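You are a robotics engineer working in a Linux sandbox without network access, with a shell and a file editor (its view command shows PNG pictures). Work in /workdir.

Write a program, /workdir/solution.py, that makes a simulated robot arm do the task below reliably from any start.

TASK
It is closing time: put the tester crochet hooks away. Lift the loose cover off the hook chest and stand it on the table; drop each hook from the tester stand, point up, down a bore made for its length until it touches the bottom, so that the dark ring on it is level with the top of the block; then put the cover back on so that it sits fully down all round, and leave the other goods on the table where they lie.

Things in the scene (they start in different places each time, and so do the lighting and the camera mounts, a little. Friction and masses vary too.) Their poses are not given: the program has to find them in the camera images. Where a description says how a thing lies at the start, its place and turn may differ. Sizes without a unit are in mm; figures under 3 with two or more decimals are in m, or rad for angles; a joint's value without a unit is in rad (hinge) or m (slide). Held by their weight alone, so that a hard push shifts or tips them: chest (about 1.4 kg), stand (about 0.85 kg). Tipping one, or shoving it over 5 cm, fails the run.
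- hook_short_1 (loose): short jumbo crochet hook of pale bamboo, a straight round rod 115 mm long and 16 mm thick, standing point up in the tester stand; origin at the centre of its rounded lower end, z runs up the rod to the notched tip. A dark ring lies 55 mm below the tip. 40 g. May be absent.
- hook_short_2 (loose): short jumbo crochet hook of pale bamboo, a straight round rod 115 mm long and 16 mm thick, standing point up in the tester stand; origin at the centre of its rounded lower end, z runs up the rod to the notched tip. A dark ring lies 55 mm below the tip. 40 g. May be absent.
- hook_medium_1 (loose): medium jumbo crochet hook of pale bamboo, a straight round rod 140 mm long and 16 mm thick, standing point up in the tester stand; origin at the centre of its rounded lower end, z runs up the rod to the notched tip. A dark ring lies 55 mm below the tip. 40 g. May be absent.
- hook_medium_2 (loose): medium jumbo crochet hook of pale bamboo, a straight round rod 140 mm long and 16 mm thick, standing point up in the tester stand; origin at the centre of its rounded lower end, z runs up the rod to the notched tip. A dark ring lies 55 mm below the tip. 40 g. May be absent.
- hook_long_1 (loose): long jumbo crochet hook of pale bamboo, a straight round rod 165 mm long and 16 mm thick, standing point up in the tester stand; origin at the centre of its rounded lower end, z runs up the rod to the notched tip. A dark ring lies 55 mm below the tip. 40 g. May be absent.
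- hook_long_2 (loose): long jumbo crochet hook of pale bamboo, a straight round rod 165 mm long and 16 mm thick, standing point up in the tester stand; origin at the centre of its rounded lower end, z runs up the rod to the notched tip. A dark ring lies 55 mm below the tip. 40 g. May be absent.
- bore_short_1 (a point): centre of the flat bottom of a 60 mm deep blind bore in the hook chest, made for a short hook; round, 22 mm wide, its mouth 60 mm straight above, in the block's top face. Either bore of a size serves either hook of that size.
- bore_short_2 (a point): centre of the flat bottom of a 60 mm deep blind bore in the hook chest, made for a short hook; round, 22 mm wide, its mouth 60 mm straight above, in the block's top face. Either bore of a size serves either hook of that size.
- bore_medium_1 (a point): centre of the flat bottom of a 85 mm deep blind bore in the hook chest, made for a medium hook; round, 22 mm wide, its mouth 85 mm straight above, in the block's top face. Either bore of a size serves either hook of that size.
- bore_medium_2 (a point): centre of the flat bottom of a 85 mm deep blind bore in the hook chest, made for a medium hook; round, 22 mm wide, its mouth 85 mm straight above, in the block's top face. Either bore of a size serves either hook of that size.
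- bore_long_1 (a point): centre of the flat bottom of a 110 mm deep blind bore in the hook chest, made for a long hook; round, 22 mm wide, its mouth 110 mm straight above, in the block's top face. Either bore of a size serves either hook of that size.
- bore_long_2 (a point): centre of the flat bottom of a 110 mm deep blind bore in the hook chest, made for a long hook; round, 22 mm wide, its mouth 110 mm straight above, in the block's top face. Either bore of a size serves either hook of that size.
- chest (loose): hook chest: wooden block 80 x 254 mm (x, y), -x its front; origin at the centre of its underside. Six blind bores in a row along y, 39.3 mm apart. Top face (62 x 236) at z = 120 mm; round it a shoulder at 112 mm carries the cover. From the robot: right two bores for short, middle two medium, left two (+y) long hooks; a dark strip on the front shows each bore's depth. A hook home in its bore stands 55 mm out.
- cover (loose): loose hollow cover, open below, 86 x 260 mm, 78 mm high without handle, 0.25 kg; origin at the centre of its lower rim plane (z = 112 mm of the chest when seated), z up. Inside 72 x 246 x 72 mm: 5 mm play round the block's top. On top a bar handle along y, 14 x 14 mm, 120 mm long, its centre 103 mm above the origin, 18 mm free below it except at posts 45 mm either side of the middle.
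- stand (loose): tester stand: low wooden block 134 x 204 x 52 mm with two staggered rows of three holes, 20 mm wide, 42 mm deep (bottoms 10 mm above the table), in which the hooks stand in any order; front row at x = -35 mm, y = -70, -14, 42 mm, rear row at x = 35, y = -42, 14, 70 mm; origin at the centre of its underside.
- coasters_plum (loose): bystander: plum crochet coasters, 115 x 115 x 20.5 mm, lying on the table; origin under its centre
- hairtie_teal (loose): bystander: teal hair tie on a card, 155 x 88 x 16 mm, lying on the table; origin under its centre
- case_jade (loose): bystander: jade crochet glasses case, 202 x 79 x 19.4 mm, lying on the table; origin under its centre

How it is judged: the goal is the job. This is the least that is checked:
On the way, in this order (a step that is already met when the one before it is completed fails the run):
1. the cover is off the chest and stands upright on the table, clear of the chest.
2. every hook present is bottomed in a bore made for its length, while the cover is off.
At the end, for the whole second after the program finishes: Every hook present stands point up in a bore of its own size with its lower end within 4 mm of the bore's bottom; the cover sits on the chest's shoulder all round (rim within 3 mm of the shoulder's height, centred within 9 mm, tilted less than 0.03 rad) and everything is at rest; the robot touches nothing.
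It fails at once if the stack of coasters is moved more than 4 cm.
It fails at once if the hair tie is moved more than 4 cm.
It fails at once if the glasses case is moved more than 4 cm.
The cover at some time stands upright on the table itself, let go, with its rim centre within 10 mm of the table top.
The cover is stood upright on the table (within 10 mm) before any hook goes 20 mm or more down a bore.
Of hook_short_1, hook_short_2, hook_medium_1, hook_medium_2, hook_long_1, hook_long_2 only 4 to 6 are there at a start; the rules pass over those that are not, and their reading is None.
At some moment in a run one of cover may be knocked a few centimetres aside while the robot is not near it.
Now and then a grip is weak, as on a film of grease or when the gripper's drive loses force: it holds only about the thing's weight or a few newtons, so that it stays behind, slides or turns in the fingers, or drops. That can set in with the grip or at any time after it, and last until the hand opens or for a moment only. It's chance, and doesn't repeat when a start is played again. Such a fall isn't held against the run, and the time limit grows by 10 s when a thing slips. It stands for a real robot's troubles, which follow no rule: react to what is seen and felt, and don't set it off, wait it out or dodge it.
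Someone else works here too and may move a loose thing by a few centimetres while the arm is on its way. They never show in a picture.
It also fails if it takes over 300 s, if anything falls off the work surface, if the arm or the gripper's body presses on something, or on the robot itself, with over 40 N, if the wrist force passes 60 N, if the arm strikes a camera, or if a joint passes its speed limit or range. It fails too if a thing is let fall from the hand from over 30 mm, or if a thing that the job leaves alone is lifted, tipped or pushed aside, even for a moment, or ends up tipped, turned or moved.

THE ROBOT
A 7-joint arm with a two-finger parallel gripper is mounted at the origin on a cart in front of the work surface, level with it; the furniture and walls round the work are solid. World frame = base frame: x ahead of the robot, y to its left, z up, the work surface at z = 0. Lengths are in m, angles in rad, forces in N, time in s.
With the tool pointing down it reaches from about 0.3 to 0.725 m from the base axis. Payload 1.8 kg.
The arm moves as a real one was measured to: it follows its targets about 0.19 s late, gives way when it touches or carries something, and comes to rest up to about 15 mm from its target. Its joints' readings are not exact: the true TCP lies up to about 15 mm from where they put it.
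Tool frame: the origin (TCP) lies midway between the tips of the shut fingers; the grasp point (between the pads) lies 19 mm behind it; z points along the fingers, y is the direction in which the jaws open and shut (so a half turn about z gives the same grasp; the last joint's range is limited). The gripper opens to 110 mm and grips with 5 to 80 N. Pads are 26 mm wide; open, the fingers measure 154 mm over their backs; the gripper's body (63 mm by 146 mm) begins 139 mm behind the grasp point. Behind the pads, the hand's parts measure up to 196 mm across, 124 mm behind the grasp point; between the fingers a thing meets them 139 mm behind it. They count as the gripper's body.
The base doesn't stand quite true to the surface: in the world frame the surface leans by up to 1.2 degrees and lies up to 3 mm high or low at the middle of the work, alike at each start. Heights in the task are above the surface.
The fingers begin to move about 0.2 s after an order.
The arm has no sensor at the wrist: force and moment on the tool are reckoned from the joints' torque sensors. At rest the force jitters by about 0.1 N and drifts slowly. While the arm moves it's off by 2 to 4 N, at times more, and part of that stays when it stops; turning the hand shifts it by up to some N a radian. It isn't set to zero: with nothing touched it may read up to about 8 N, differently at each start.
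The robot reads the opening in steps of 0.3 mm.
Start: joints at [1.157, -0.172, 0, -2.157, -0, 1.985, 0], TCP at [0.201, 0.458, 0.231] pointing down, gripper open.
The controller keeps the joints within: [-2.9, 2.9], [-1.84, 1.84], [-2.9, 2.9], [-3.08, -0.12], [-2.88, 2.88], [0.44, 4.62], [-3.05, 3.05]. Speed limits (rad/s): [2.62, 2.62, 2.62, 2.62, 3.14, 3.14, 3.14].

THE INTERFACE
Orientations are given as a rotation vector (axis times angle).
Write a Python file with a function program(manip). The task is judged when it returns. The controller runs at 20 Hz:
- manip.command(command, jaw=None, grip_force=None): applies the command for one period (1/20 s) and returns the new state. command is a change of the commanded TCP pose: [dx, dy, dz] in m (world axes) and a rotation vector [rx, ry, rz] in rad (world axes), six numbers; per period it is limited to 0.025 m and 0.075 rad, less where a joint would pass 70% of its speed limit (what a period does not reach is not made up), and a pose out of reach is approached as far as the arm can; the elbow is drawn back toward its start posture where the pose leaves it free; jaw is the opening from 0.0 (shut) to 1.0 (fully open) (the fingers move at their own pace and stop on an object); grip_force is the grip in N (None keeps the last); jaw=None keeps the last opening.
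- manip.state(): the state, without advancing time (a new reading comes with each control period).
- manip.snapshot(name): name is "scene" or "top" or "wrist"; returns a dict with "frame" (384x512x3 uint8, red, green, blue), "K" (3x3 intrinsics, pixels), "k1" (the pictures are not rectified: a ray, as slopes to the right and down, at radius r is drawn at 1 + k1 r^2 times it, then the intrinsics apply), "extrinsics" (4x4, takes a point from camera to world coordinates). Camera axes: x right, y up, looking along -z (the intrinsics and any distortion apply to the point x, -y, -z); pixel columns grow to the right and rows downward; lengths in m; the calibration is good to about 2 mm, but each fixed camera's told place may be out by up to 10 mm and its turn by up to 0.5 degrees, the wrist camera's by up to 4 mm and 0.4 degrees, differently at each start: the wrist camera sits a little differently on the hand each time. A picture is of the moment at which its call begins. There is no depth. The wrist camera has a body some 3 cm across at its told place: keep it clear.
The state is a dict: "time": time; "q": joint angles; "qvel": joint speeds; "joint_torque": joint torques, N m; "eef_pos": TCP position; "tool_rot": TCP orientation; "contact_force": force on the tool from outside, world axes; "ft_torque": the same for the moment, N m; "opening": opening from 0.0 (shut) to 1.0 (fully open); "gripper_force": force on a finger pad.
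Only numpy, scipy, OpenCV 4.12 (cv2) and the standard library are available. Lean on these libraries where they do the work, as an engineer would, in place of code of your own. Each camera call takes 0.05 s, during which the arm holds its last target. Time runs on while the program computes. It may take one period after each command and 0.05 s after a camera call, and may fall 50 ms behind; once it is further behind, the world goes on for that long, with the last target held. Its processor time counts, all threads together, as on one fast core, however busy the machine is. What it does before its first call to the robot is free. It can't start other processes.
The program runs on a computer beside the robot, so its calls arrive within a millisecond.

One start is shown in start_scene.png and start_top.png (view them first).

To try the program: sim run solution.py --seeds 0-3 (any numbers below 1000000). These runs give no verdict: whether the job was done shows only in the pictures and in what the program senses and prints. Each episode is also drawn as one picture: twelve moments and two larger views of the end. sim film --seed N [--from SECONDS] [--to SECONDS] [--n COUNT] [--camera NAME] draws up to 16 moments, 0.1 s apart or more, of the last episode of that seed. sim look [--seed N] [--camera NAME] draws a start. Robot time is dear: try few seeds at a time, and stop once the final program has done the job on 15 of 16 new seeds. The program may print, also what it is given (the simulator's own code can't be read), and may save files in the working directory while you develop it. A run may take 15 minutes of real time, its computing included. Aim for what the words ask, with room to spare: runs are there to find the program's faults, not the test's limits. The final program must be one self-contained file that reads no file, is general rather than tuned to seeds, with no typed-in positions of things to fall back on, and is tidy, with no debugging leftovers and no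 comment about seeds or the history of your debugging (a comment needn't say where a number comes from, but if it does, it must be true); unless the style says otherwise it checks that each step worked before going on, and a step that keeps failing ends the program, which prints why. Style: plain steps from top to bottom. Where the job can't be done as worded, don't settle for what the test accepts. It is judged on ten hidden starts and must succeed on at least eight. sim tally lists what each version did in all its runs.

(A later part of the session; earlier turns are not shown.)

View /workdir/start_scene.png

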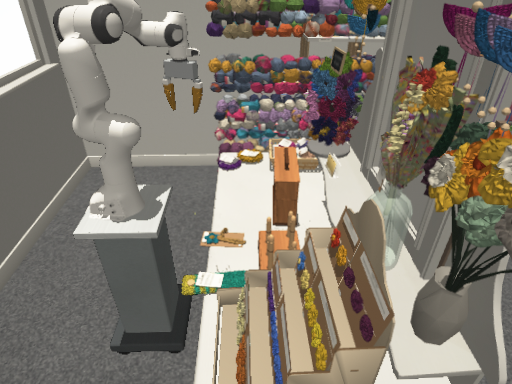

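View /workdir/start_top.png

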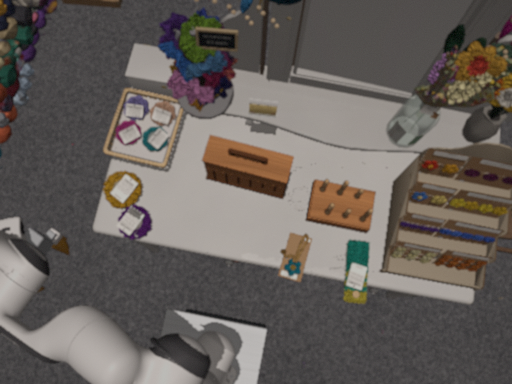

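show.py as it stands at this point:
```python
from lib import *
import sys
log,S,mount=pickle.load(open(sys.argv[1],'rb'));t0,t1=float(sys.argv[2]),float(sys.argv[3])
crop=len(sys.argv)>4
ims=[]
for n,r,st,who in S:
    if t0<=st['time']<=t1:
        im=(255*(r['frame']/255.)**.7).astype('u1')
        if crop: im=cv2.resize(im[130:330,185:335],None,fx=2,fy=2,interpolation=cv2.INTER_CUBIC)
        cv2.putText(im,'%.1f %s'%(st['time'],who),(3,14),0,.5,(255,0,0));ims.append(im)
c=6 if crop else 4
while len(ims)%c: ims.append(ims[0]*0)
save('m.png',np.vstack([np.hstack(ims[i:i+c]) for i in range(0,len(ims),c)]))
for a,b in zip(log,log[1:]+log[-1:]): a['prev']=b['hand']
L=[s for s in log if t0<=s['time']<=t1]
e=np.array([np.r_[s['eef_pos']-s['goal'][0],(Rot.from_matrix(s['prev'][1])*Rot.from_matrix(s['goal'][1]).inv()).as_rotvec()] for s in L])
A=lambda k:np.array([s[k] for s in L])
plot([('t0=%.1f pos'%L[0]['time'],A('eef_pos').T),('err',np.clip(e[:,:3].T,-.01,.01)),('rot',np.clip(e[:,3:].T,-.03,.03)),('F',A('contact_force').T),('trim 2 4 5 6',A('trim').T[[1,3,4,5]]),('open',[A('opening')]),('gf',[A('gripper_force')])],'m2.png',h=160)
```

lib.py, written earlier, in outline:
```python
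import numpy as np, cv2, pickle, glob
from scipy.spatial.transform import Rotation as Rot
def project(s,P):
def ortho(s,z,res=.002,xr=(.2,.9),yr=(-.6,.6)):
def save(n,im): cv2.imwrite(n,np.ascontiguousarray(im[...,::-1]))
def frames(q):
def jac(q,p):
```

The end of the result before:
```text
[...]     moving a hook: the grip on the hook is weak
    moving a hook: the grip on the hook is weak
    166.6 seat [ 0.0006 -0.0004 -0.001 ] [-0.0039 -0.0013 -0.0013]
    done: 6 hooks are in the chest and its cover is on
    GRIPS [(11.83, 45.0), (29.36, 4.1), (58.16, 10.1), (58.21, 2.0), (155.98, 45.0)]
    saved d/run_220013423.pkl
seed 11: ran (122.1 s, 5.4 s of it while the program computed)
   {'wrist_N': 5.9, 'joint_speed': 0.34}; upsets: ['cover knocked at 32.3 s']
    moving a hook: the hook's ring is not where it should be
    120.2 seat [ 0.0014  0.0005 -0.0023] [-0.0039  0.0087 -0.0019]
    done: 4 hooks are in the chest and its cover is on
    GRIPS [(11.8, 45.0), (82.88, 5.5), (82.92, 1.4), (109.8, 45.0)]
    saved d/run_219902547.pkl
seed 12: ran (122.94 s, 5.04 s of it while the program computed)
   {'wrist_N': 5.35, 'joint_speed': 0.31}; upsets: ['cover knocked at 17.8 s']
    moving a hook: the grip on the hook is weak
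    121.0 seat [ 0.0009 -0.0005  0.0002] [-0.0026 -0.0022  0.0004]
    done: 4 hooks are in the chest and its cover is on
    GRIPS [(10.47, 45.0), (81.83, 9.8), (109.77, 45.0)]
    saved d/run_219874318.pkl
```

```bash
cd /workdir; cp out.txt out5.txt; blk(){ awk "/^seed $1:/{p=1;next} /^seed/{p=0} p" out.txt; }; blk 6 | awk '$1<22||$1>92' | cut -c1-150; echo; blk 8 | awk '$1<8||$1>108'| cut -c1-150; echo;  blk 5 | grep -B6 -A6 "not where";echo; blk 11 | grep -B6 -A3 "not where"; python3 show.py d/run_219560277.pkl 93 116
```

View /workdir/m.png

View /workdir/m2.png

```text
  peaks (forces smoothed over 0.04 s; joint_speed as a share of its limit): {'wrist_N': 35.01, 'joint_speed': 0.47}; upsets: ['cover knocked at 17.3 s
  printed:
    3.8 chest [ 0.5323  0.0263  0.0057 -0.0885 -0.0206  0.0028] 0.92
    5.1 chest [ 0.5357  0.026   0.0054 -0.0835 -0.0313 -0.0144] 0.95
    6.8 chest [ 0.536   0.0283  0.0049 -0.0812 -0.0268 -0.0188] 0.85
    6.8 twist [0.0235 0.0089 0.0106] [ 0.5325  0.0345  0.0054 -0.072  -0.0006 -0.0045] 0.344331326506435
    6.8 spot [ 0.0363  0.056   0.68    0.016  -0.05  ]
    7.7 cover [ 0.5321  0.0347  0.1172 -0.071  -0.0007 -0.0045] 0.78
    9.3 cover refine [-0.0001  0.0004 -0.0002  0.003  -0.     -0.    ] 0.91
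    11.2 grasp [-0.      0.0009 -0.0003  0.0018  0.0024 -0.0005] 1.0 0.0114
    14.1 grasp [-0.      0.      0.      0.0005  0.0009 -0.0001] 0.94 0.0114
    15.8 touch [0.4248 1.2709 3.1199] [-0.0002 -0.0003 -0.0018]
    16.0 cover down [ 0.0007  0.0005 -0.0003]
    18.5 cover at [ 0.6819  0.0542  0.0059 -0.0587 -0.0037 -0.0028] 1.0 [ 0.1475  0.0304 -0.0002]
    20.1 stand [ 0.5644 -0.2939  0.0099 -0.2136 -0.0006 -0.0045] 0.96
    21.5 stand [ 0.5643 -0.2952  0.0089 -0.2126 -0.0007 -0.0045] 0.9
    21.5 hole 0 [-288, -370, -463] [-0.0412  0.1229]
    21.5 hole 1 [254, 315, 205] [-0.0044  0.0116]
    21.5 hole 2 [215, 135, 30] [-0.0068  0.0093]
    21.5 hole 3 [299, 390, 252] [-0.004   0.0081]
    21.5 hole 4 [-300, -382, -484] [-0.0466  0.0604]
    21.5 hole 5 [280, 377, 456] [-0.006   0.0099]
    21.5 hole 0 [-290, -377, -474] [-0.0383  0.1197]
    21.5 hole 1 [254, 315, 205] [-0.0044  0.0116]
    21.5 hole 2 [215, 135, 30] [-0.0068  0.0093]
    21.5 hole 3 [299, 390, 252] [-0.004   0.0081]
    21.5 hole 4 [-300, -382, -484] [-0.0466  0.0604]
    21.5 hole 5 [280, 377, 456] [-0.006   0.0099]
    21.5 survey {1: 0.14, 2: 0.115, 3: 0.14, 5: 0.165}
    92.9 cover [ 0.6819  0.0547  0.0061 -0.0599 -0.0037 -0.0028] 1.0
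    94.4 cover [ 0.6818  0.0563  0.0062 -0.0531 -0.0039 -0.0028] 1.0
    96.8 cover refine [-0.0002  0.0001 -0.0004  0.0022 -0.     -0.    ] 1.03
    101.2 grasp [ 0.0008  0.0008 -0.0011  0.0013  0.0059 -0.0006] 0.92 0.0111
    101.6 touch [-1.1923 -0.1563  4.7348] [ 0.0002 -0.0001  0.0044]
    putting the cover on: the grip on the cover is weak
    104.4 cover at [ 0.6821  0.0549  0.0059 -0.058  -0.0057 -0.0052] 1.0 [ 0.1477  0.0314 -0.0008]
    104.4 seat [ 0.1477  0.0314 -0.1128] [ 0.0117 -0.0051 -0.0008]
    105.2 cover [ 0.6822  0.0549  0.0059 -0.059  -0.0057 -0.0052] 1.0
    106.7 cover [ 0.6821  0.0566  0.0062 -0.0522 -0.0058 -0.0053] 1.01
    109.2 cover refine [-0.0003  0.0001 -0.0004  0.0016 -0.      0.    ] 1.02
    113.4 grasp [ 0.0009 -0.0001  0.0084  0.0022  0.0116  0.0022] 0.96 0.0101
    putting the cover on: the grip on the cover is weak
    116.7 cover at [ 0.6813  0.0533  0.0057 -0.0572 -0.0069 -0.0008] 1.0 [ 0.1471  0.0298 -0.0009]
    116.7 seat [ 0.1471  0.0298 -0.1129] [ 0.0125 -0.0063  0.0037]
    117.6 cover [ 0.6813  0.0534  0.0057 -0.0579 -0.0069 -0.0008] 1.0
    119.2 cover [ 0.6813  0.055   0.0062 -0.0512 -0.007  -0.0008] 1.02
    121.7 cover refine [-0.0004  0.0002 -0.0004  0.0015 -0.     -0.    ] 1.02
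    125.9 grasp [ 0.0015 -0.0001  0.0094  0.0019  0.0135  0.0013] 0.93 0.0101
    putting the cover on: the grip on the cover is weak
    129.2 cover at [ 0.6809  0.0517  0.0058 -0.0573 -0.0052 -0.0022] 1.0 [ 0.1468  0.0282 -0.0008]
    129.2 seat [ 0.1468  0.0282 -0.1128] [ 0.0124 -0.0046  0.0023]
    130.1 cover [ 0.6809  0.0518  0.0059 -0.0581 -0.0052 -0.0022] 0.99
    131.7 cover [ 0.6809  0.0534  0.0063 -0.0514 -0.0053 -0.0022] 0.99
    134.2 cover refine [-0.0003  0.0001 -0.0004  0.002  -0.      0.    ] 1.0
    138.5 grasp [0.0012 0.0015 0.0196 0.0023 0.0211 0.0006] 0.99 0.0104
    putting the cover on: the grip on the cover is weak
    141.8 cover at [ 0.6857  0.0508  0.006  -0.0406 -0.0063 -0.0052] 1.0 [ 0.1516  0.0275 -0.0007]
    141.8 seat [ 0.1516  0.0275 -0.1127] [ 0.0291 -0.0057 -0.0007]
    142.6 cover [ 0.6857  0.0508  0.0061 -0.0406 -0.0063 -0.0052] 0.99
    144.3 cover [ 0.6857  0.0526  0.0062 -0.0341 -0.0064 -0.0051] 1.01
    putting the cover on: the hand ran into something
    147.5 cover at [ 0.6857  0.0508  0.0059 -0.041  -0.0066 -0.0067] 1.0 [ 0.1517  0.0275 -0.0008]
    147.5 seat [ 0.1517  0.0275 -0.1128] [ 0.0287 -0.006  -0.0022]
    stopped: the cover will not sit down on the chest
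    GRIPS [(10.29, 45.0), (82.21, 10.1), (82.26, 3.4), (99.01, 45.1), (99.21, 28.4), (111.36, 45.1), (123.86, 45.0), (136.36, 46.8)]
    saved d/run_219560277.pkl

  peaks (forces smoothed over 0.04 s; joint_speed as a share of its limit): {'wrist_N': 12.95, 'joint_speed': 0.43}; upsets: ['cover knocked at 29.2 s
  printed:
    3.4 chest [ 0.506   0.0729  0.0032 -0.1983 -0.0158 -0.0034] 0.99
    4.6 chest [ 0.5096  0.072   0.0037 -0.1941 -0.0268 -0.0225] 1.0
    6.3 chest [ 0.5086  0.0745  0.0026 -0.1911 -0.0221 -0.0238] 0.95
    6.3 twist [0.0216 0.0187 0.0192] [ 0.5033  0.08    0.0029 -0.1734  0.0002 -0.0035] 0.3105487117501287
    6.3 spot [ 0.0379  0.0512  0.652   0.076  -0.1   ]
    7.2 cover [ 0.5031  0.0802  0.1152 -0.1723  0.0001 -0.0035] 0.9
    109.0 cover [ 0.6754  0.1089  0.0042 -0.1095  0.0017  0.0006] 0.99
    110.8 cover [ 0.6757  0.1108  0.0045 -0.1045  0.0015  0.0006] 1.01
    113.2 cover refine [ 0.0001  0.0005 -0.0005  0.0026 -0.      0.    ] 1.02
    117.4 grasp [-0.0005 -0.0047  0.0043 -0.0047 -0.0018 -0.0018] 0.91 0.0101
    putting the cover on: the grip on the cover is weak
    120.7 cover at [ 0.6724  0.105   0.006  -0.1168 -0.0098  0.0039] 0.94 [0.163  0.0538 0.001 ]
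    120.7 seat [ 0.163   0.0538 -0.111 ] [ 0.0538 -0.0101  0.0075]
    121.5 cover [ 0.6724  0.1048  0.0061 -0.1161 -0.0099  0.0039] 0.93
    123.0 cover [ 0.6726  0.1061  0.0052 -0.1097 -0.0099  0.0039] 0.96
    124.7 cover refine [ 0.0003  0.0011 -0.0006  0.0012 -0.      0.    ] 0.9
    127.1 grasp [-0.0004 -0.0015 -0.003  -0.0023  0.0055 -0.0008] 0.92 0.0101
    129.8 chest [ 0.5032  0.0789  0.0039 -0.1792  0.0002 -0.0035] 0.87
    132.6 grasp [-0.0004 -0.0009  0.0001  0.      0.003   0.0017] 1.01 0.0101
    134.6 touch [-1.0177 -0.3506  5.5354] [-0.001  -0.0002 -0.0044]
    134.7 cover down [ 0.0017  0.0006 -0.0015]
    136.8 cover at [ 0.5041  0.078   0.1152 -0.1825 -0.0006 -0.0021] 0.98 [ 0.0015 -0.0007  0.1113]
    136.8 seat [ 0.0015 -0.0007 -0.0007] [-0.0032 -0.0008  0.0014]
    done: 5 hooks are in the chest and its cover is on
    GRIPS [(9.79, 45.0), (28.49, 16.3), (37.19, 25.0), (115.42, 45.0), (126.29, 45.0)]
    saved d/run_219556511.pkl

    79.9 hole 0 [800] [-0.005   0.0197]
    82.0 ring [-0.0025  0.506 ]
    82.8 ring [-0.0005  0.5835]
    85.7 chest [ 0.6043  0.0484  0.0046  0.0943 -0.0012 -0.0043] 0.54
    85.7 ring [0.0005 0.5207]
    87.7 chest refine [-0.      0.     -0.      0.0034 -0.     -0.    ] 0.49
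    putting a hook in: the chest is not where it was
    89.5 chest [ 0.6041  0.0485  0.0046  0.0953 -0.0012 -0.0043] 0.55
    89.5 ring [0.    0.586]
    91.6 chest refine [-0.0002  0.0028  0.0001  0.002  -0.     -0.    ] 0.65
    91.6 ring [0.     0.5895]
    91.6 foot [0.0062 0.0014] 0.81
    91.6 miss [-0.0004 -0.0016] [0.0014 0.0069]

    77.3 hole 1 [368] [-0.0023 -0.0007]
    79.1 stand [ 0.609  -0.3363  0.0109  0.0386  0.0002 -0.0013] 0.99
    79.1 hole 0 [289] [-0.0102  0.0188]
    81.0 stand refine [-0.0012 -0.0001  0.      0.0045  0.     -0.    ] 0.94
    81.0 hole 0 [859] [-0.0097  0.0171]
    82.9 ring [0.025  0.3483]
    moving a hook: the hook's ring is not where it should be
    85.6 stand [ 0.609  -0.3362  0.0105  0.0372  0.0002 -0.0013] 0.93
    87.0 stand [ 0.6097 -0.3369  0.0092  0.0366  0.0002 -0.0014] 0.99
    87.0 hole 0 [269, 187, 80] [-0.0118  0.0104]
```

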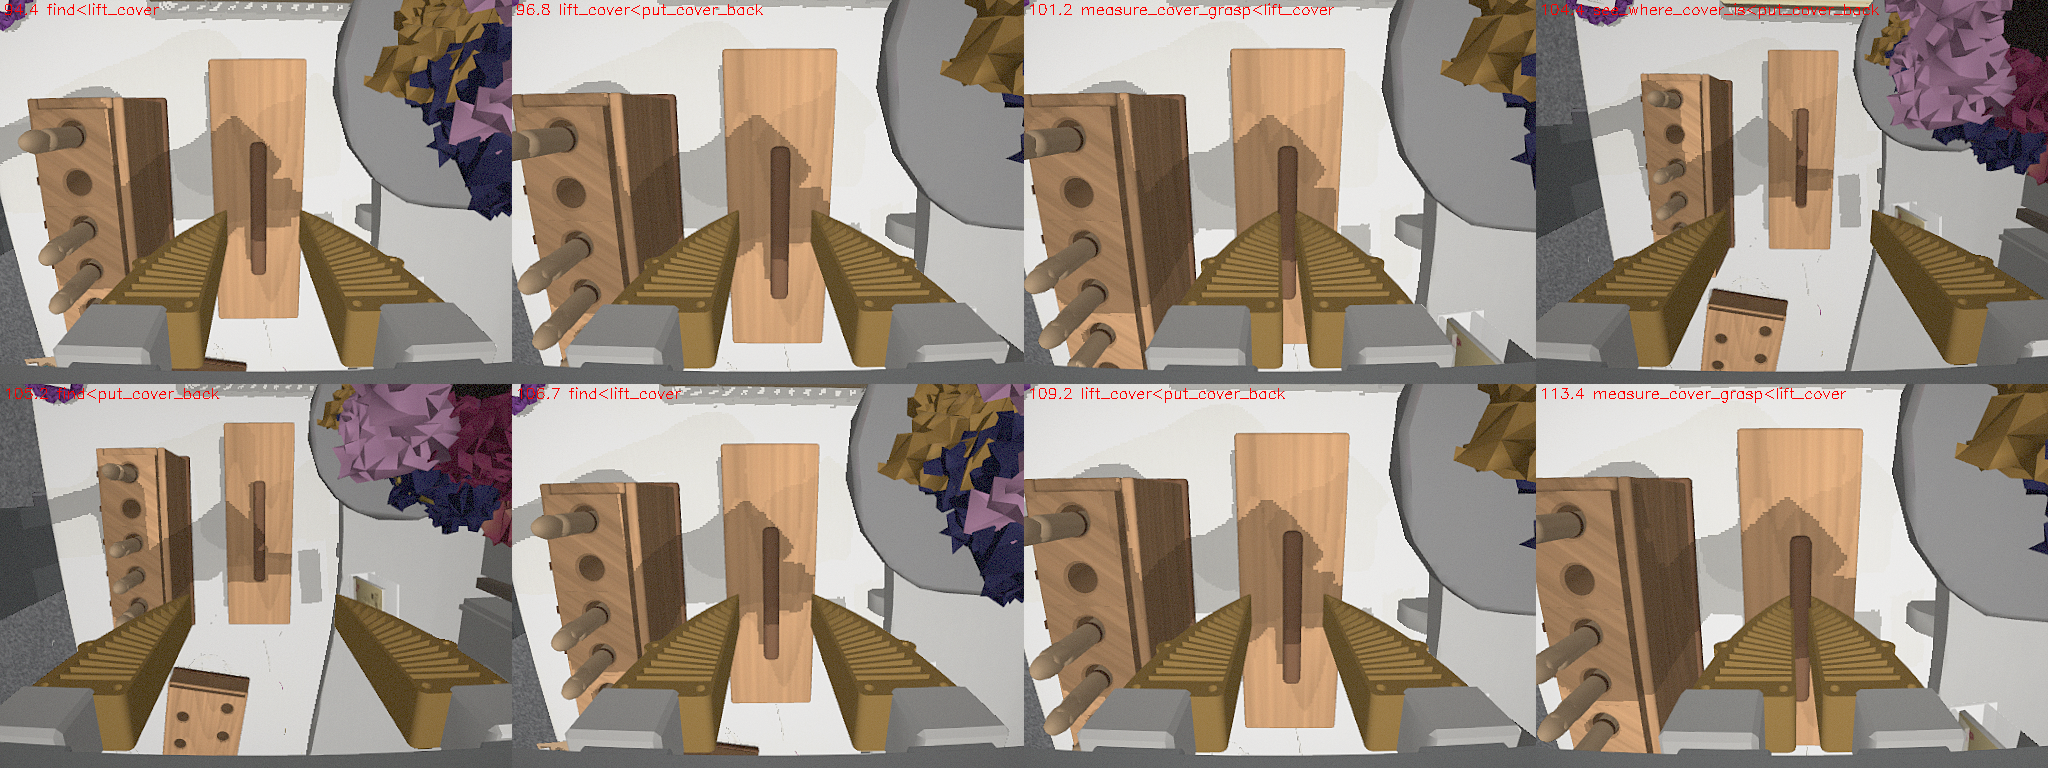

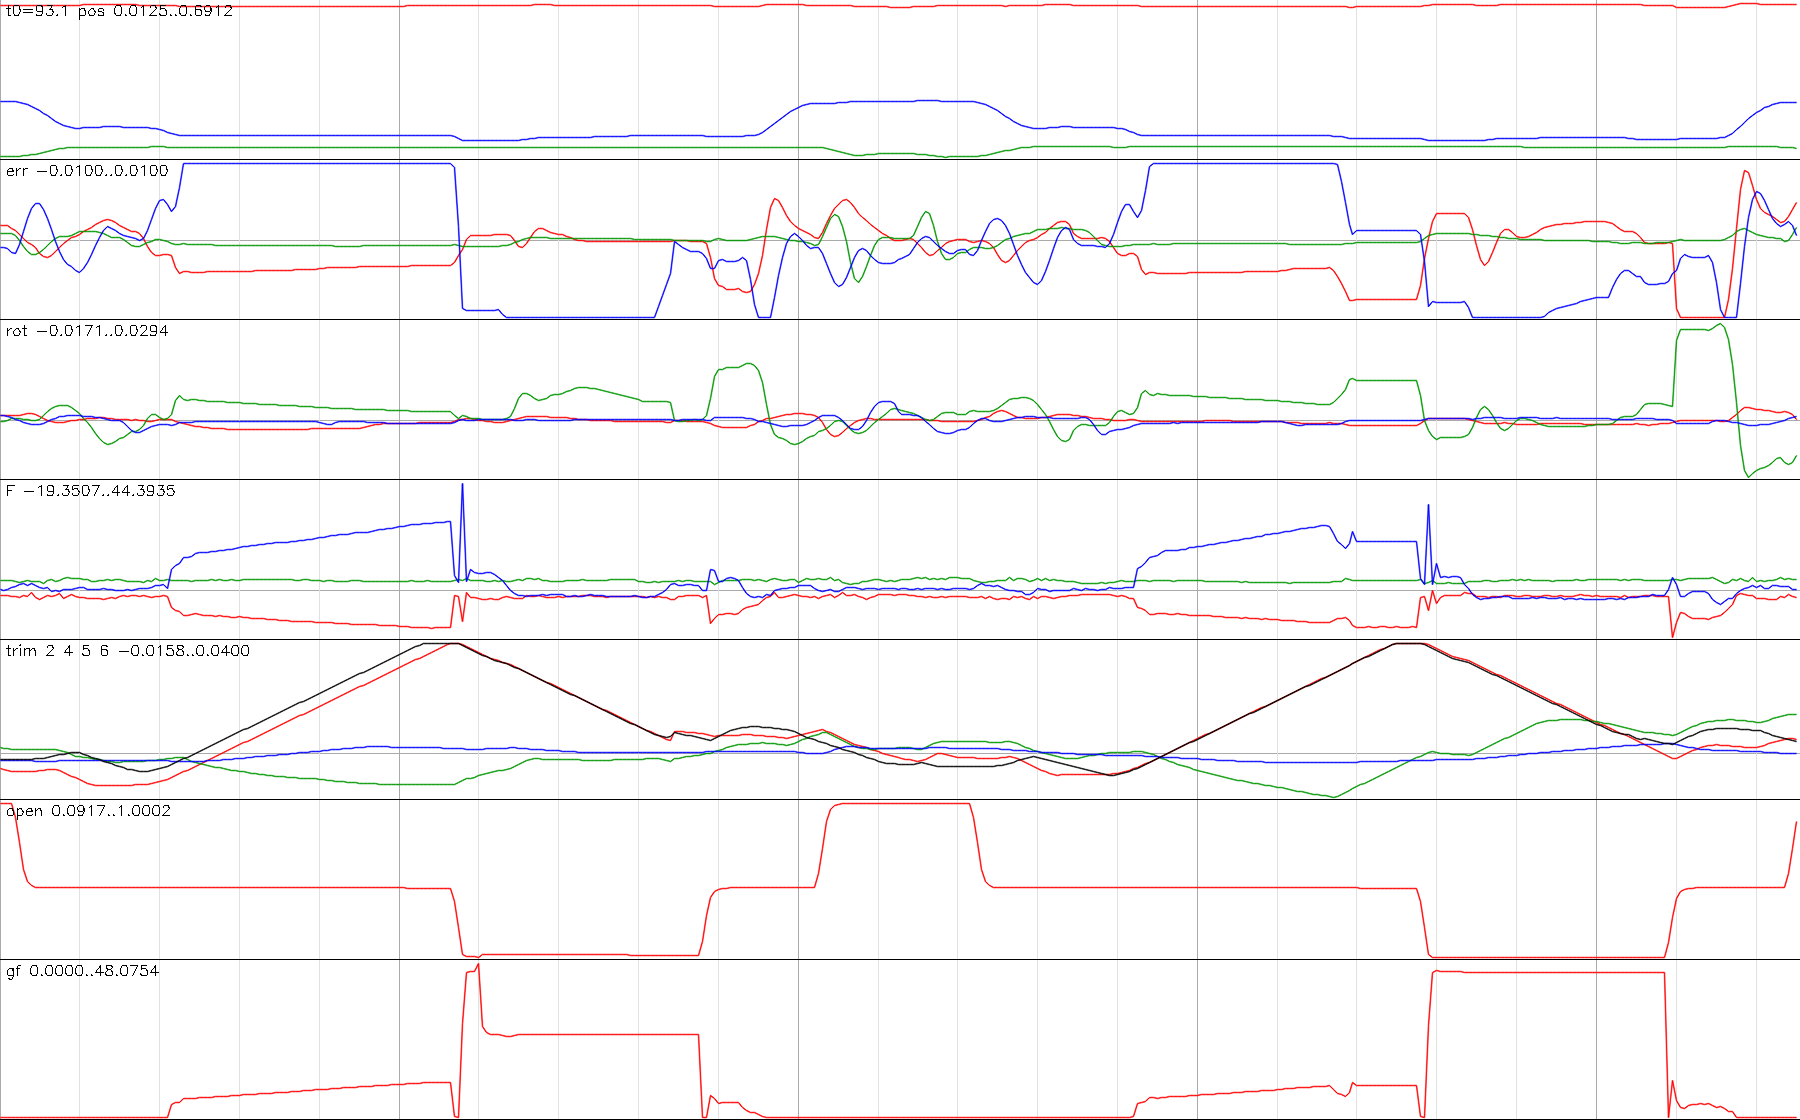

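```bash
cd /workdir; python3 -c "
from lib import *
for f,ts in(('219560277',[(94.8,97.5),(107.0,110),(15.0,16.7)]),('219556511',[(111,114),(123.2,125)])):
  log,S,m=pickle.load(open(f'd/run_{f}.pkl','rb'))
  at=lambda t:[s for s in log if abs(s['time']-t)<.16]
  for a,b in ts:
    F,T=[np.mean([s[k] for s in at(b)],0)-np.mean([s[k] for s in at(a)],0) for k in('contact_force','ft_torque')];s=at(b)[0]
    r=np.cross(F,T)/(F@F);print(s['eef_pos'],s['opening'],F,T,[ (s['eef_pos']+r+F*(z-r[2])/F[2]) for z in (.1,.14)])
log,S,m=pickle.load(open('d/run_219560277.pkl','rb'))
o=[]
for z in (.0,.15,.25):
    im=ortho(S[1][1],z,.002,(.6,1.0),(-.3,.4))
    for x in np.arange(.6,1,.05): im[int((1-x)/.002)-1]=(255,0,0)
    for y in np.arange(-.2,.4,.1): im[:,int((.4-y)/.002)]=(255,0,0)
    o.append(im[:200,:350])
save('m2.png',cv2.resize(np.hstack(o),None,fx=1.7,fy=1.7))
"; python3 show.py d/run_219465925.pkl 85 92; sim film --seed 6 --from 95 --to 98 --n 4 --camera scene
```

View /workdir/m2.png

View /workdir/m.png

```text
[0.6778 0.0559 0.106 ] 0.5001176470588236 [-11.4334   0.0985  22.9268] [-0.1571  2.2183 -0.0076] [array([0.5312, 0.0509, 0.206 ]), array([0.5112, 0.0511, 0.246 ])]
[0.6776 0.0566 0.1053] 0.5001176470588236 [-11.1301   0.3645  24.9131] [-0.248   1.9327  0.0279] [array([0.5555, 0.0506, 0.2053]), array([0.5376, 0.0512, 0.2453])]
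[0.6706 0.0165 0.0949] 0.49715837104072397 [-9.8329  0.1195  3.5674] [0.116  2.8272 0.0852] [array([-0.3977,  0.0398,  0.1949]), array([-0.508 ,  0.0411,  0.2349])]
[0.674  0.1095 0.094 ] 0.5001176470588236 [-7.6809 -2.7089  8.7359] [-0.8921  1.6011 -0.2068] [array([ 0.4013, -0.0193,  0.194 ]), array([ 0.3661, -0.0317,  0.234 ])]
[0.6719 0.1075 0.0918] 0.5001176470588236 [-3.5555 -0.2423  1.2516] [-0.1012  0.7345 -0.0734] [array([-0.2003,  0.0252,  0.1918]), array([-0.3139,  0.0175,  0.2318])]
picture: /workdir/pics/part_0_6.png
```

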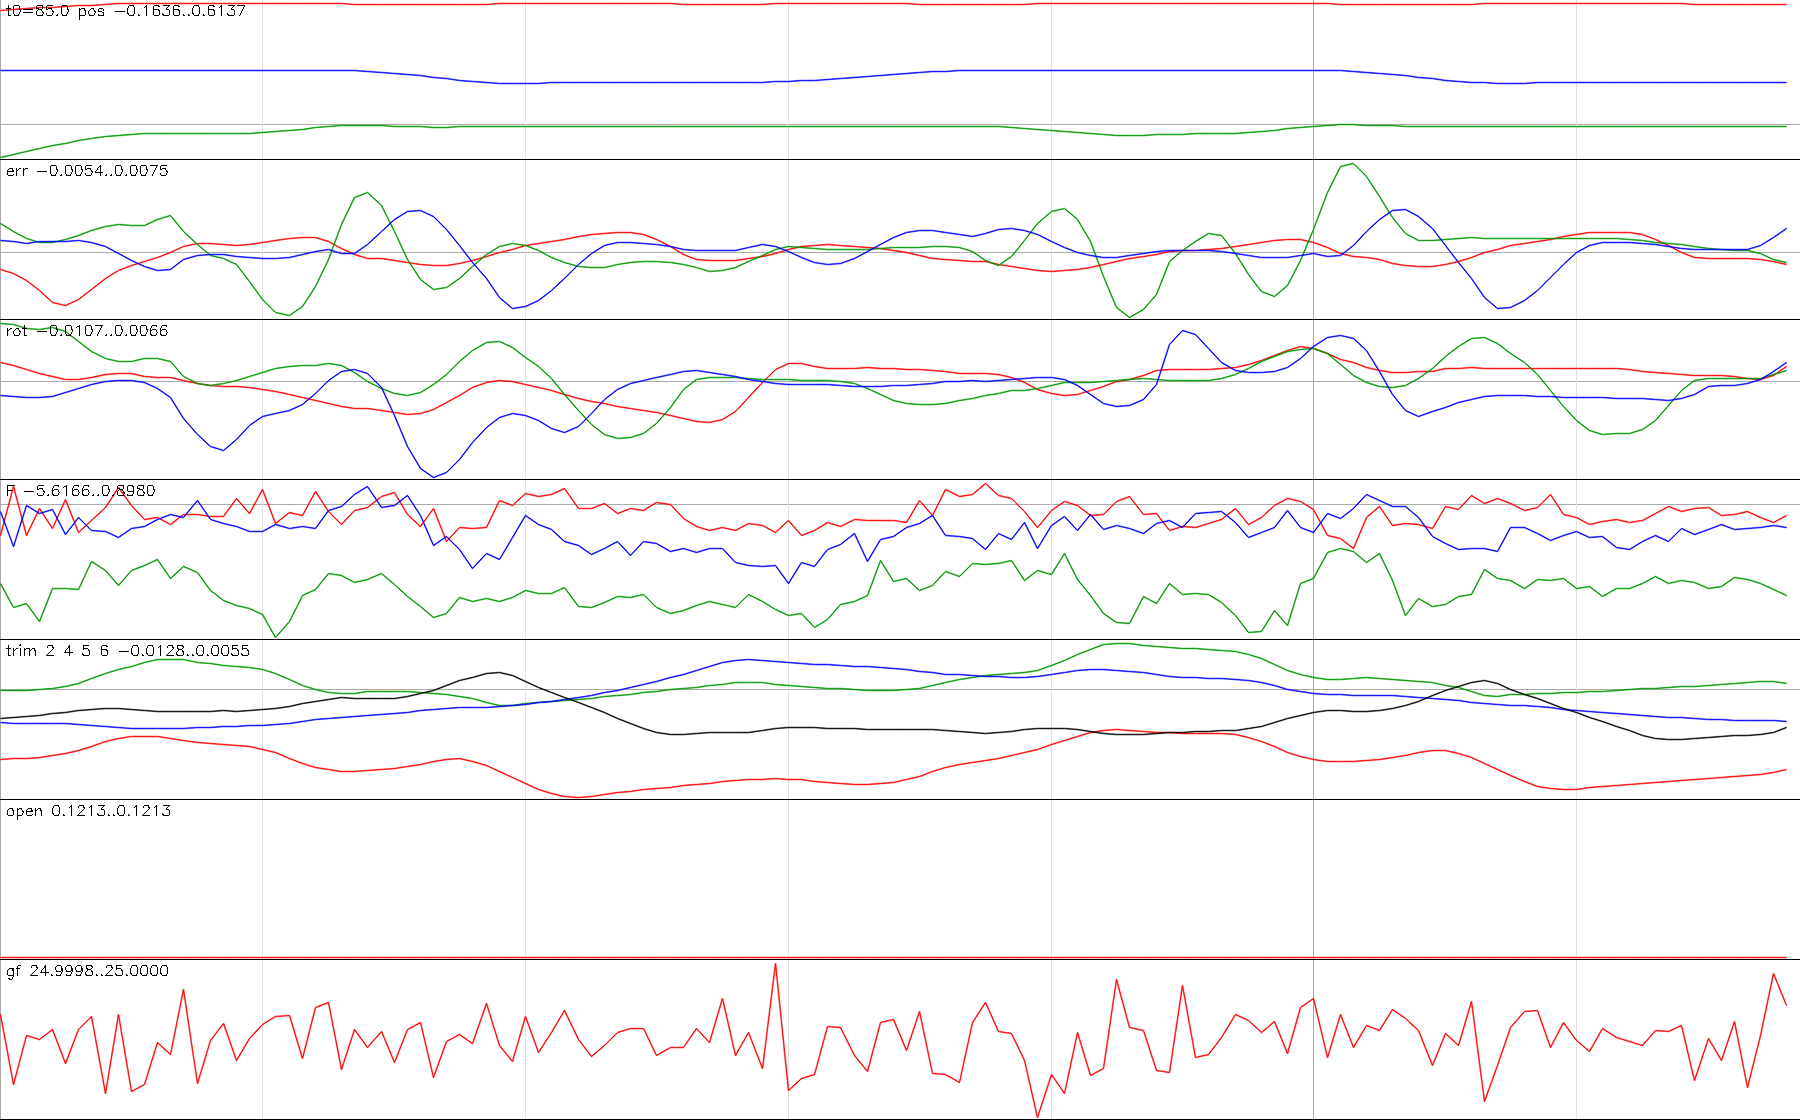

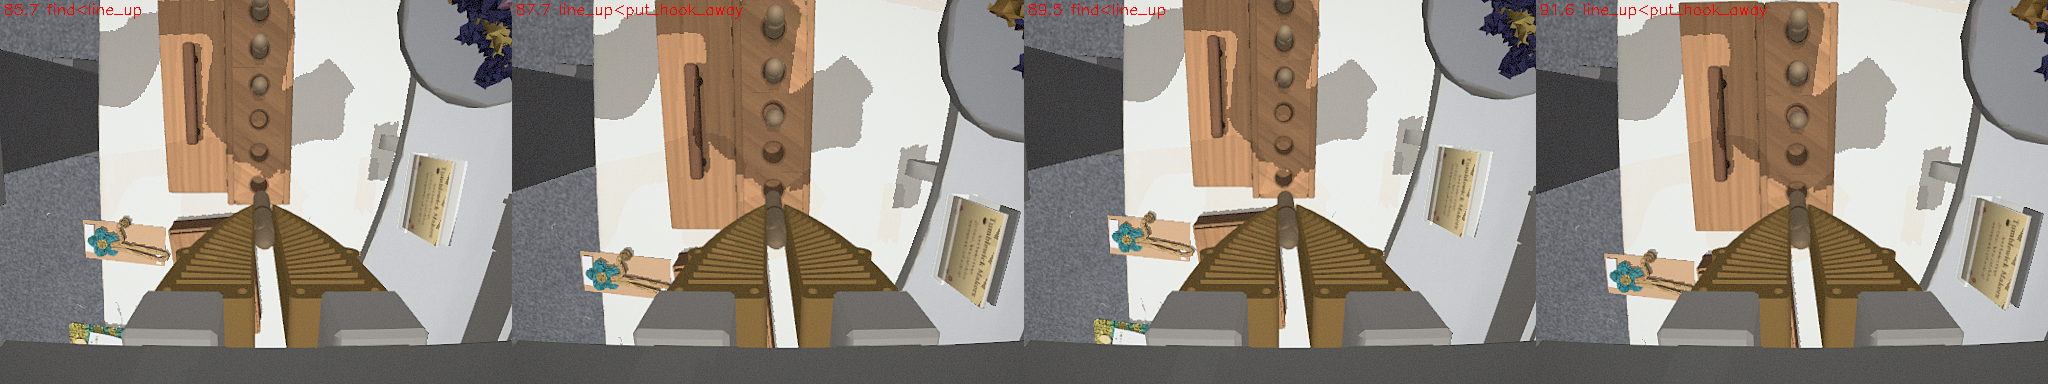

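View /workdir/pics/part_0_6.png

```bash
cd /workdir; python3 -c "
from lib import *
log,S,m=pickle.load(open('d/run_219560277.pkl','rb'))
o=[]
for z in (.0,.15,.25):
    im=ortho(S[1][1],z,.002,(.6,1.0),(-.3,.4))
    for x in np.arange(.6,1,.05): im[int((1-x)/.002)-1]=(255,0,0)
    for y in np.arange(-.2,.4,.1): im[:,int((.4-y)/.002)]=(255,0,0)
    o.append(im[:200,:350])
save('m2.png',cv2.resize(np.hstack(o),None,fx=1.7,fy=1.7))
for s in log:
    if 15.7<s['time']<17.2 or 94.9<s['time']<95.6: print(round(s['time'],2),s['eef_pos'],round(s['opening']*110,1),round(s['gripper_force'],1),s['contact_force'],s['ft_torque'])
"
```

View /workdir/m2.png

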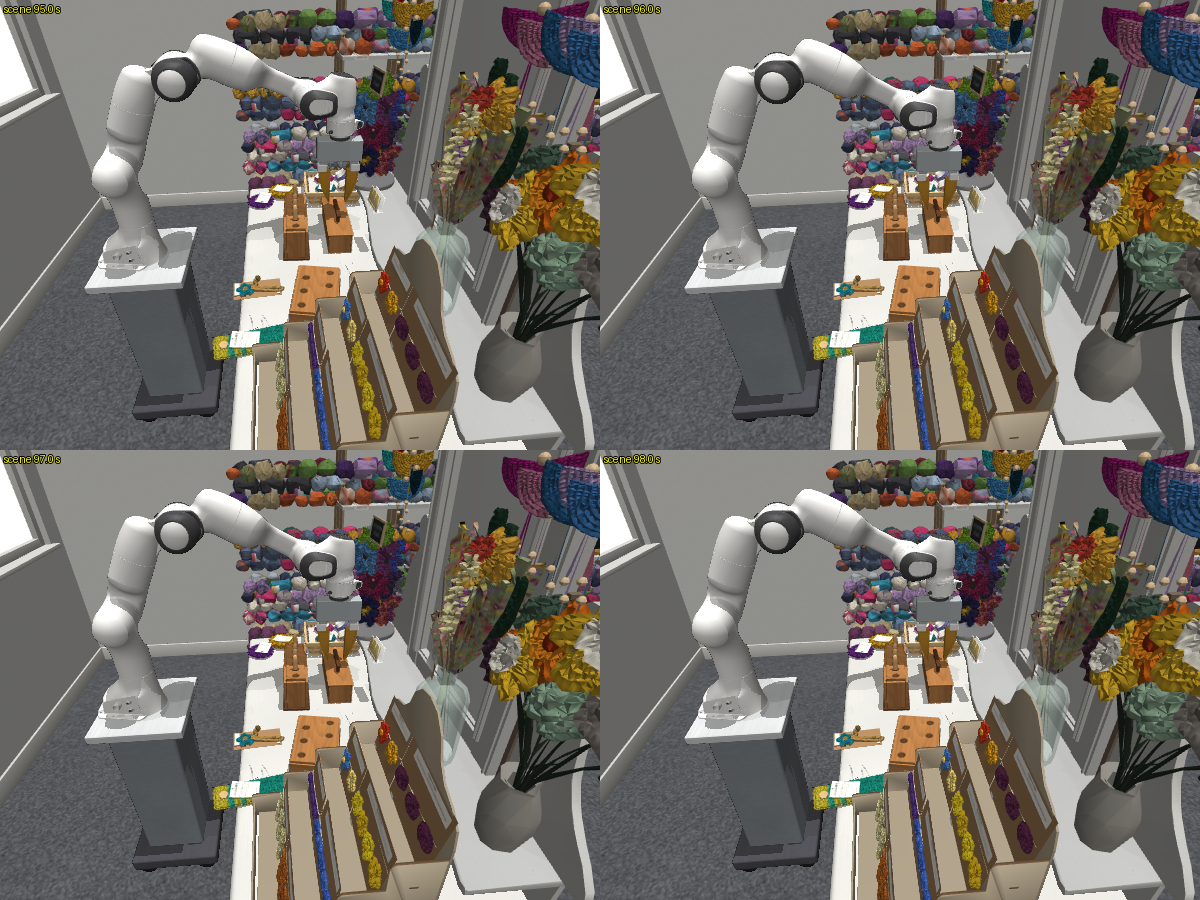

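```text
15.74 [0.6794 0.016  0.0955] 11.4 45.0 [-1.9254  5.0943 -1.9603] [0.638  0.2068 0.4694]
15.79 [0.6794 0.016  0.0944] 11.4 45.0 [-3.6112  5.2653  5.2563] [0.7237 0.705  0.464 ]
15.84 [0.6797 0.0161 0.0944] 11.4 45.0 [-2.0767  4.6649  1.7237] [0.5511 0.4171 0.4631]
15.89 [0.68   0.0161 0.0944] 11.4 45.0 [-2.2478  4.5767  0.5337] [0.559  0.423  0.4509]
15.94 [0.68   0.0161 0.0944] 11.4 45.0 [-2.001   4.6226  0.3194] [0.5621 0.3796 0.4418]
15.99 [0.68   0.0161 0.0944] 11.4 45.0 [-1.9759  4.4357  0.1713] [0.5472 0.3765 0.4713]
16.04 [0.68   0.0161 0.0944] 11.4 45.0 [-1.9782  4.3924  0.3841] [0.5411 0.3959 0.456 ]
16.09 [0.68   0.0161 0.0944] 11.4 45.0 [-2.0505  4.5736  0.269 ] [0.5561 0.3896 0.4518]
16.14 [0.68   0.0161 0.0944] 11.4 45.0 [-1.9704  4.4356  0.3153] [0.5216 0.3888 0.4515]
16.19 [0.68   0.0161 0.0944] 11.4 45.0 [-2.0914  4.3315  0.4419] [0.5132 0.3861 0.4582]
16.24 [0.6801 0.0161 0.0945] 20.5 0.0 [-1.8204  4.4393  0.5223] [0.5526 0.2198 0.4025]
16.29 [0.6802 0.0162 0.0946] 37.4 2.0 [-2.6243  4.403   1.518 ] [0.5809 0.6576 0.4191]
16.34 [0.6734 0.0163 0.0946] 48.8 3.1 [-11.6302   3.2369   2.6733] [0.1541 2.4096 0.1669]
16.39 [0.6714 0.0164 0.0951] 52.7 4.0 [-11.3646   3.8303   0.8997] [0.4533 2.6936 0.2647]
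16.44 [0.6706 0.0164 0.0948] 54.0 4.9 [-12.0442   3.7179   4.6168] [0.4056 2.6903 0.3055]
16.49 [0.6706 0.0164 0.0949] 54.7 6.8 [-15.0594   3.7152   5.491 ] [0.4257 3.6174 0.3023]
16.54 [0.6706 0.0165 0.0949] 54.7 7.3 [-16.0237   3.6183   5.2423] [0.4246 3.9286 0.3041]
16.59 [0.6706 0.0164 0.0949] 54.7 7.4 [-16.1835   3.8254   5.2802] [0.4332 3.9692 0.3089]
16.64 [0.6705 0.0165 0.0949] 54.7 7.0 [-15.2701   3.7713   5.1594] [0.4215 3.7189 0.3205]
16.69 [0.6703 0.0164 0.095 ] 55.0 5.1 [-11.5474   3.5688   2.2381] [0.4389 2.8549 0.3052]
16.74 [0.6701 0.0164 0.0954] 55.0 3.2 [-8.5748  3.14   -1.0992] [0.3696 2.1614 0.2671]
16.79 [0.6705 0.0164 0.0962] 55.0 3.3 [-9.2312  3.3411 -0.4875] [0.3734 2.2501 0.182 ]
16.84 [0.6711 0.0164 0.0981] 55.0 2.9 [-9.3286  2.8838 -1.5483] [0.3997 2.2764 0.0557]
16.89 [0.6722 0.0165 0.1018] 55.0 2.4 [-7.6267  3.7516 -2.0362] [0.5597 1.9526 0.2442]
16.94 [0.6745 0.0166 0.1078] 55.0 1.7 [-6.5815  4.2464 -1.419 ] [0.5417 1.4858 0.2581]
16.99 [0.6776 0.0168 0.1165] 55.0 0.9 [-4.8461  3.4953 -2.1364] [0.5309 1.0918 0.137 ]
17.04 [0.6816 0.017  0.1277] 55.0 0.0 [-2.6887  3.1625 -1.4417] [0.4581 0.4318 0.1113]
17.09 [0.685  0.0171 0.1409] 55.0 0.0 [-1.4188  4.3148 -0.3256] [0.5794 0.2315 0.3245]
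17.14 [0.6867 0.0171 0.1551] 55.0 0.0 [-1.3191  4.2513  0.0159] [0.5813 0.2499 0.3252]
17.19 [0.6865 0.017  0.1694] 55.0 0.0 [-2.2177  3.6296 -0.1494] [0.5571 0.4583 0.1859]
94.91 [0.6816 0.0562 0.1435] 55.0 0.0 [-2.3224  3.2788  0.7836] [0.4575 0.3335 0.1515]
94.96 [0.6806 0.0565 0.1422] 55.0 0.0 [-2.7144  3.8431  0.6446] [0.511  0.4064 0.1844]
95.01 [0.6798 0.0567 0.1401] 55.0 0.0 [-2.9311  3.768   1.1478] [0.4961 0.3875 0.192 ]
95.06 [0.6794 0.0568 0.137 ] 55.0 0.0 [-2.7325  4.6727  1.7802] [0.5604 0.3098 0.3122]
95.11 [0.6794 0.0569 0.1328] 55.0 0.0 [-2.668   4.0268  1.8667] [0.4736 0.2975 0.2301]
95.16 [0.6796 0.0568 0.1274] 55.0 0.0 [-2.1661  3.9501  2.2058] [0.4211 0.1713 0.2779]
95.21 [0.6796 0.0565 0.121 ] 55.0 0.0 [-2.3832  4.3097  0.7436] [0.5759 0.3552 0.2764]
95.26 [0.6795 0.0562 0.1144] 55.0 4.0 [-7.2905  4.0772  8.5862] [0.4734 1.3916 0.2466]
95.31 [0.678  0.0561 0.1099] 55.0 4.5 [-8.2814  4.0768 10.4197] [0.3096 1.3796 0.25  ]
95.36 [0.6772 0.0562 0.1077] 55.0 4.6 [-8.7645  3.9502 11.1251] [0.2976 1.5099 0.2059]
95.41 [0.6774 0.0562 0.1073] 55.0 5.8 [-10.2631   3.9381  13.5496] [0.2657 1.8908 0.2666]
95.46 [0.6775 0.0561 0.1073] 55.0 5.8 [-10.3561   4.1837  13.3811] [0.3699 1.9936 0.2723]
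95.51 [0.6773 0.0561 0.1072] 55.0 5.6 [-10.0164   3.7818  14.1496] [0.3437 1.7929 0.2287]
95.56 [0.6773 0.0561 0.107 ] 55.0 5.8 [-9.8248  3.975  15.1395] [0.3475 1.7274 0.2508]
```

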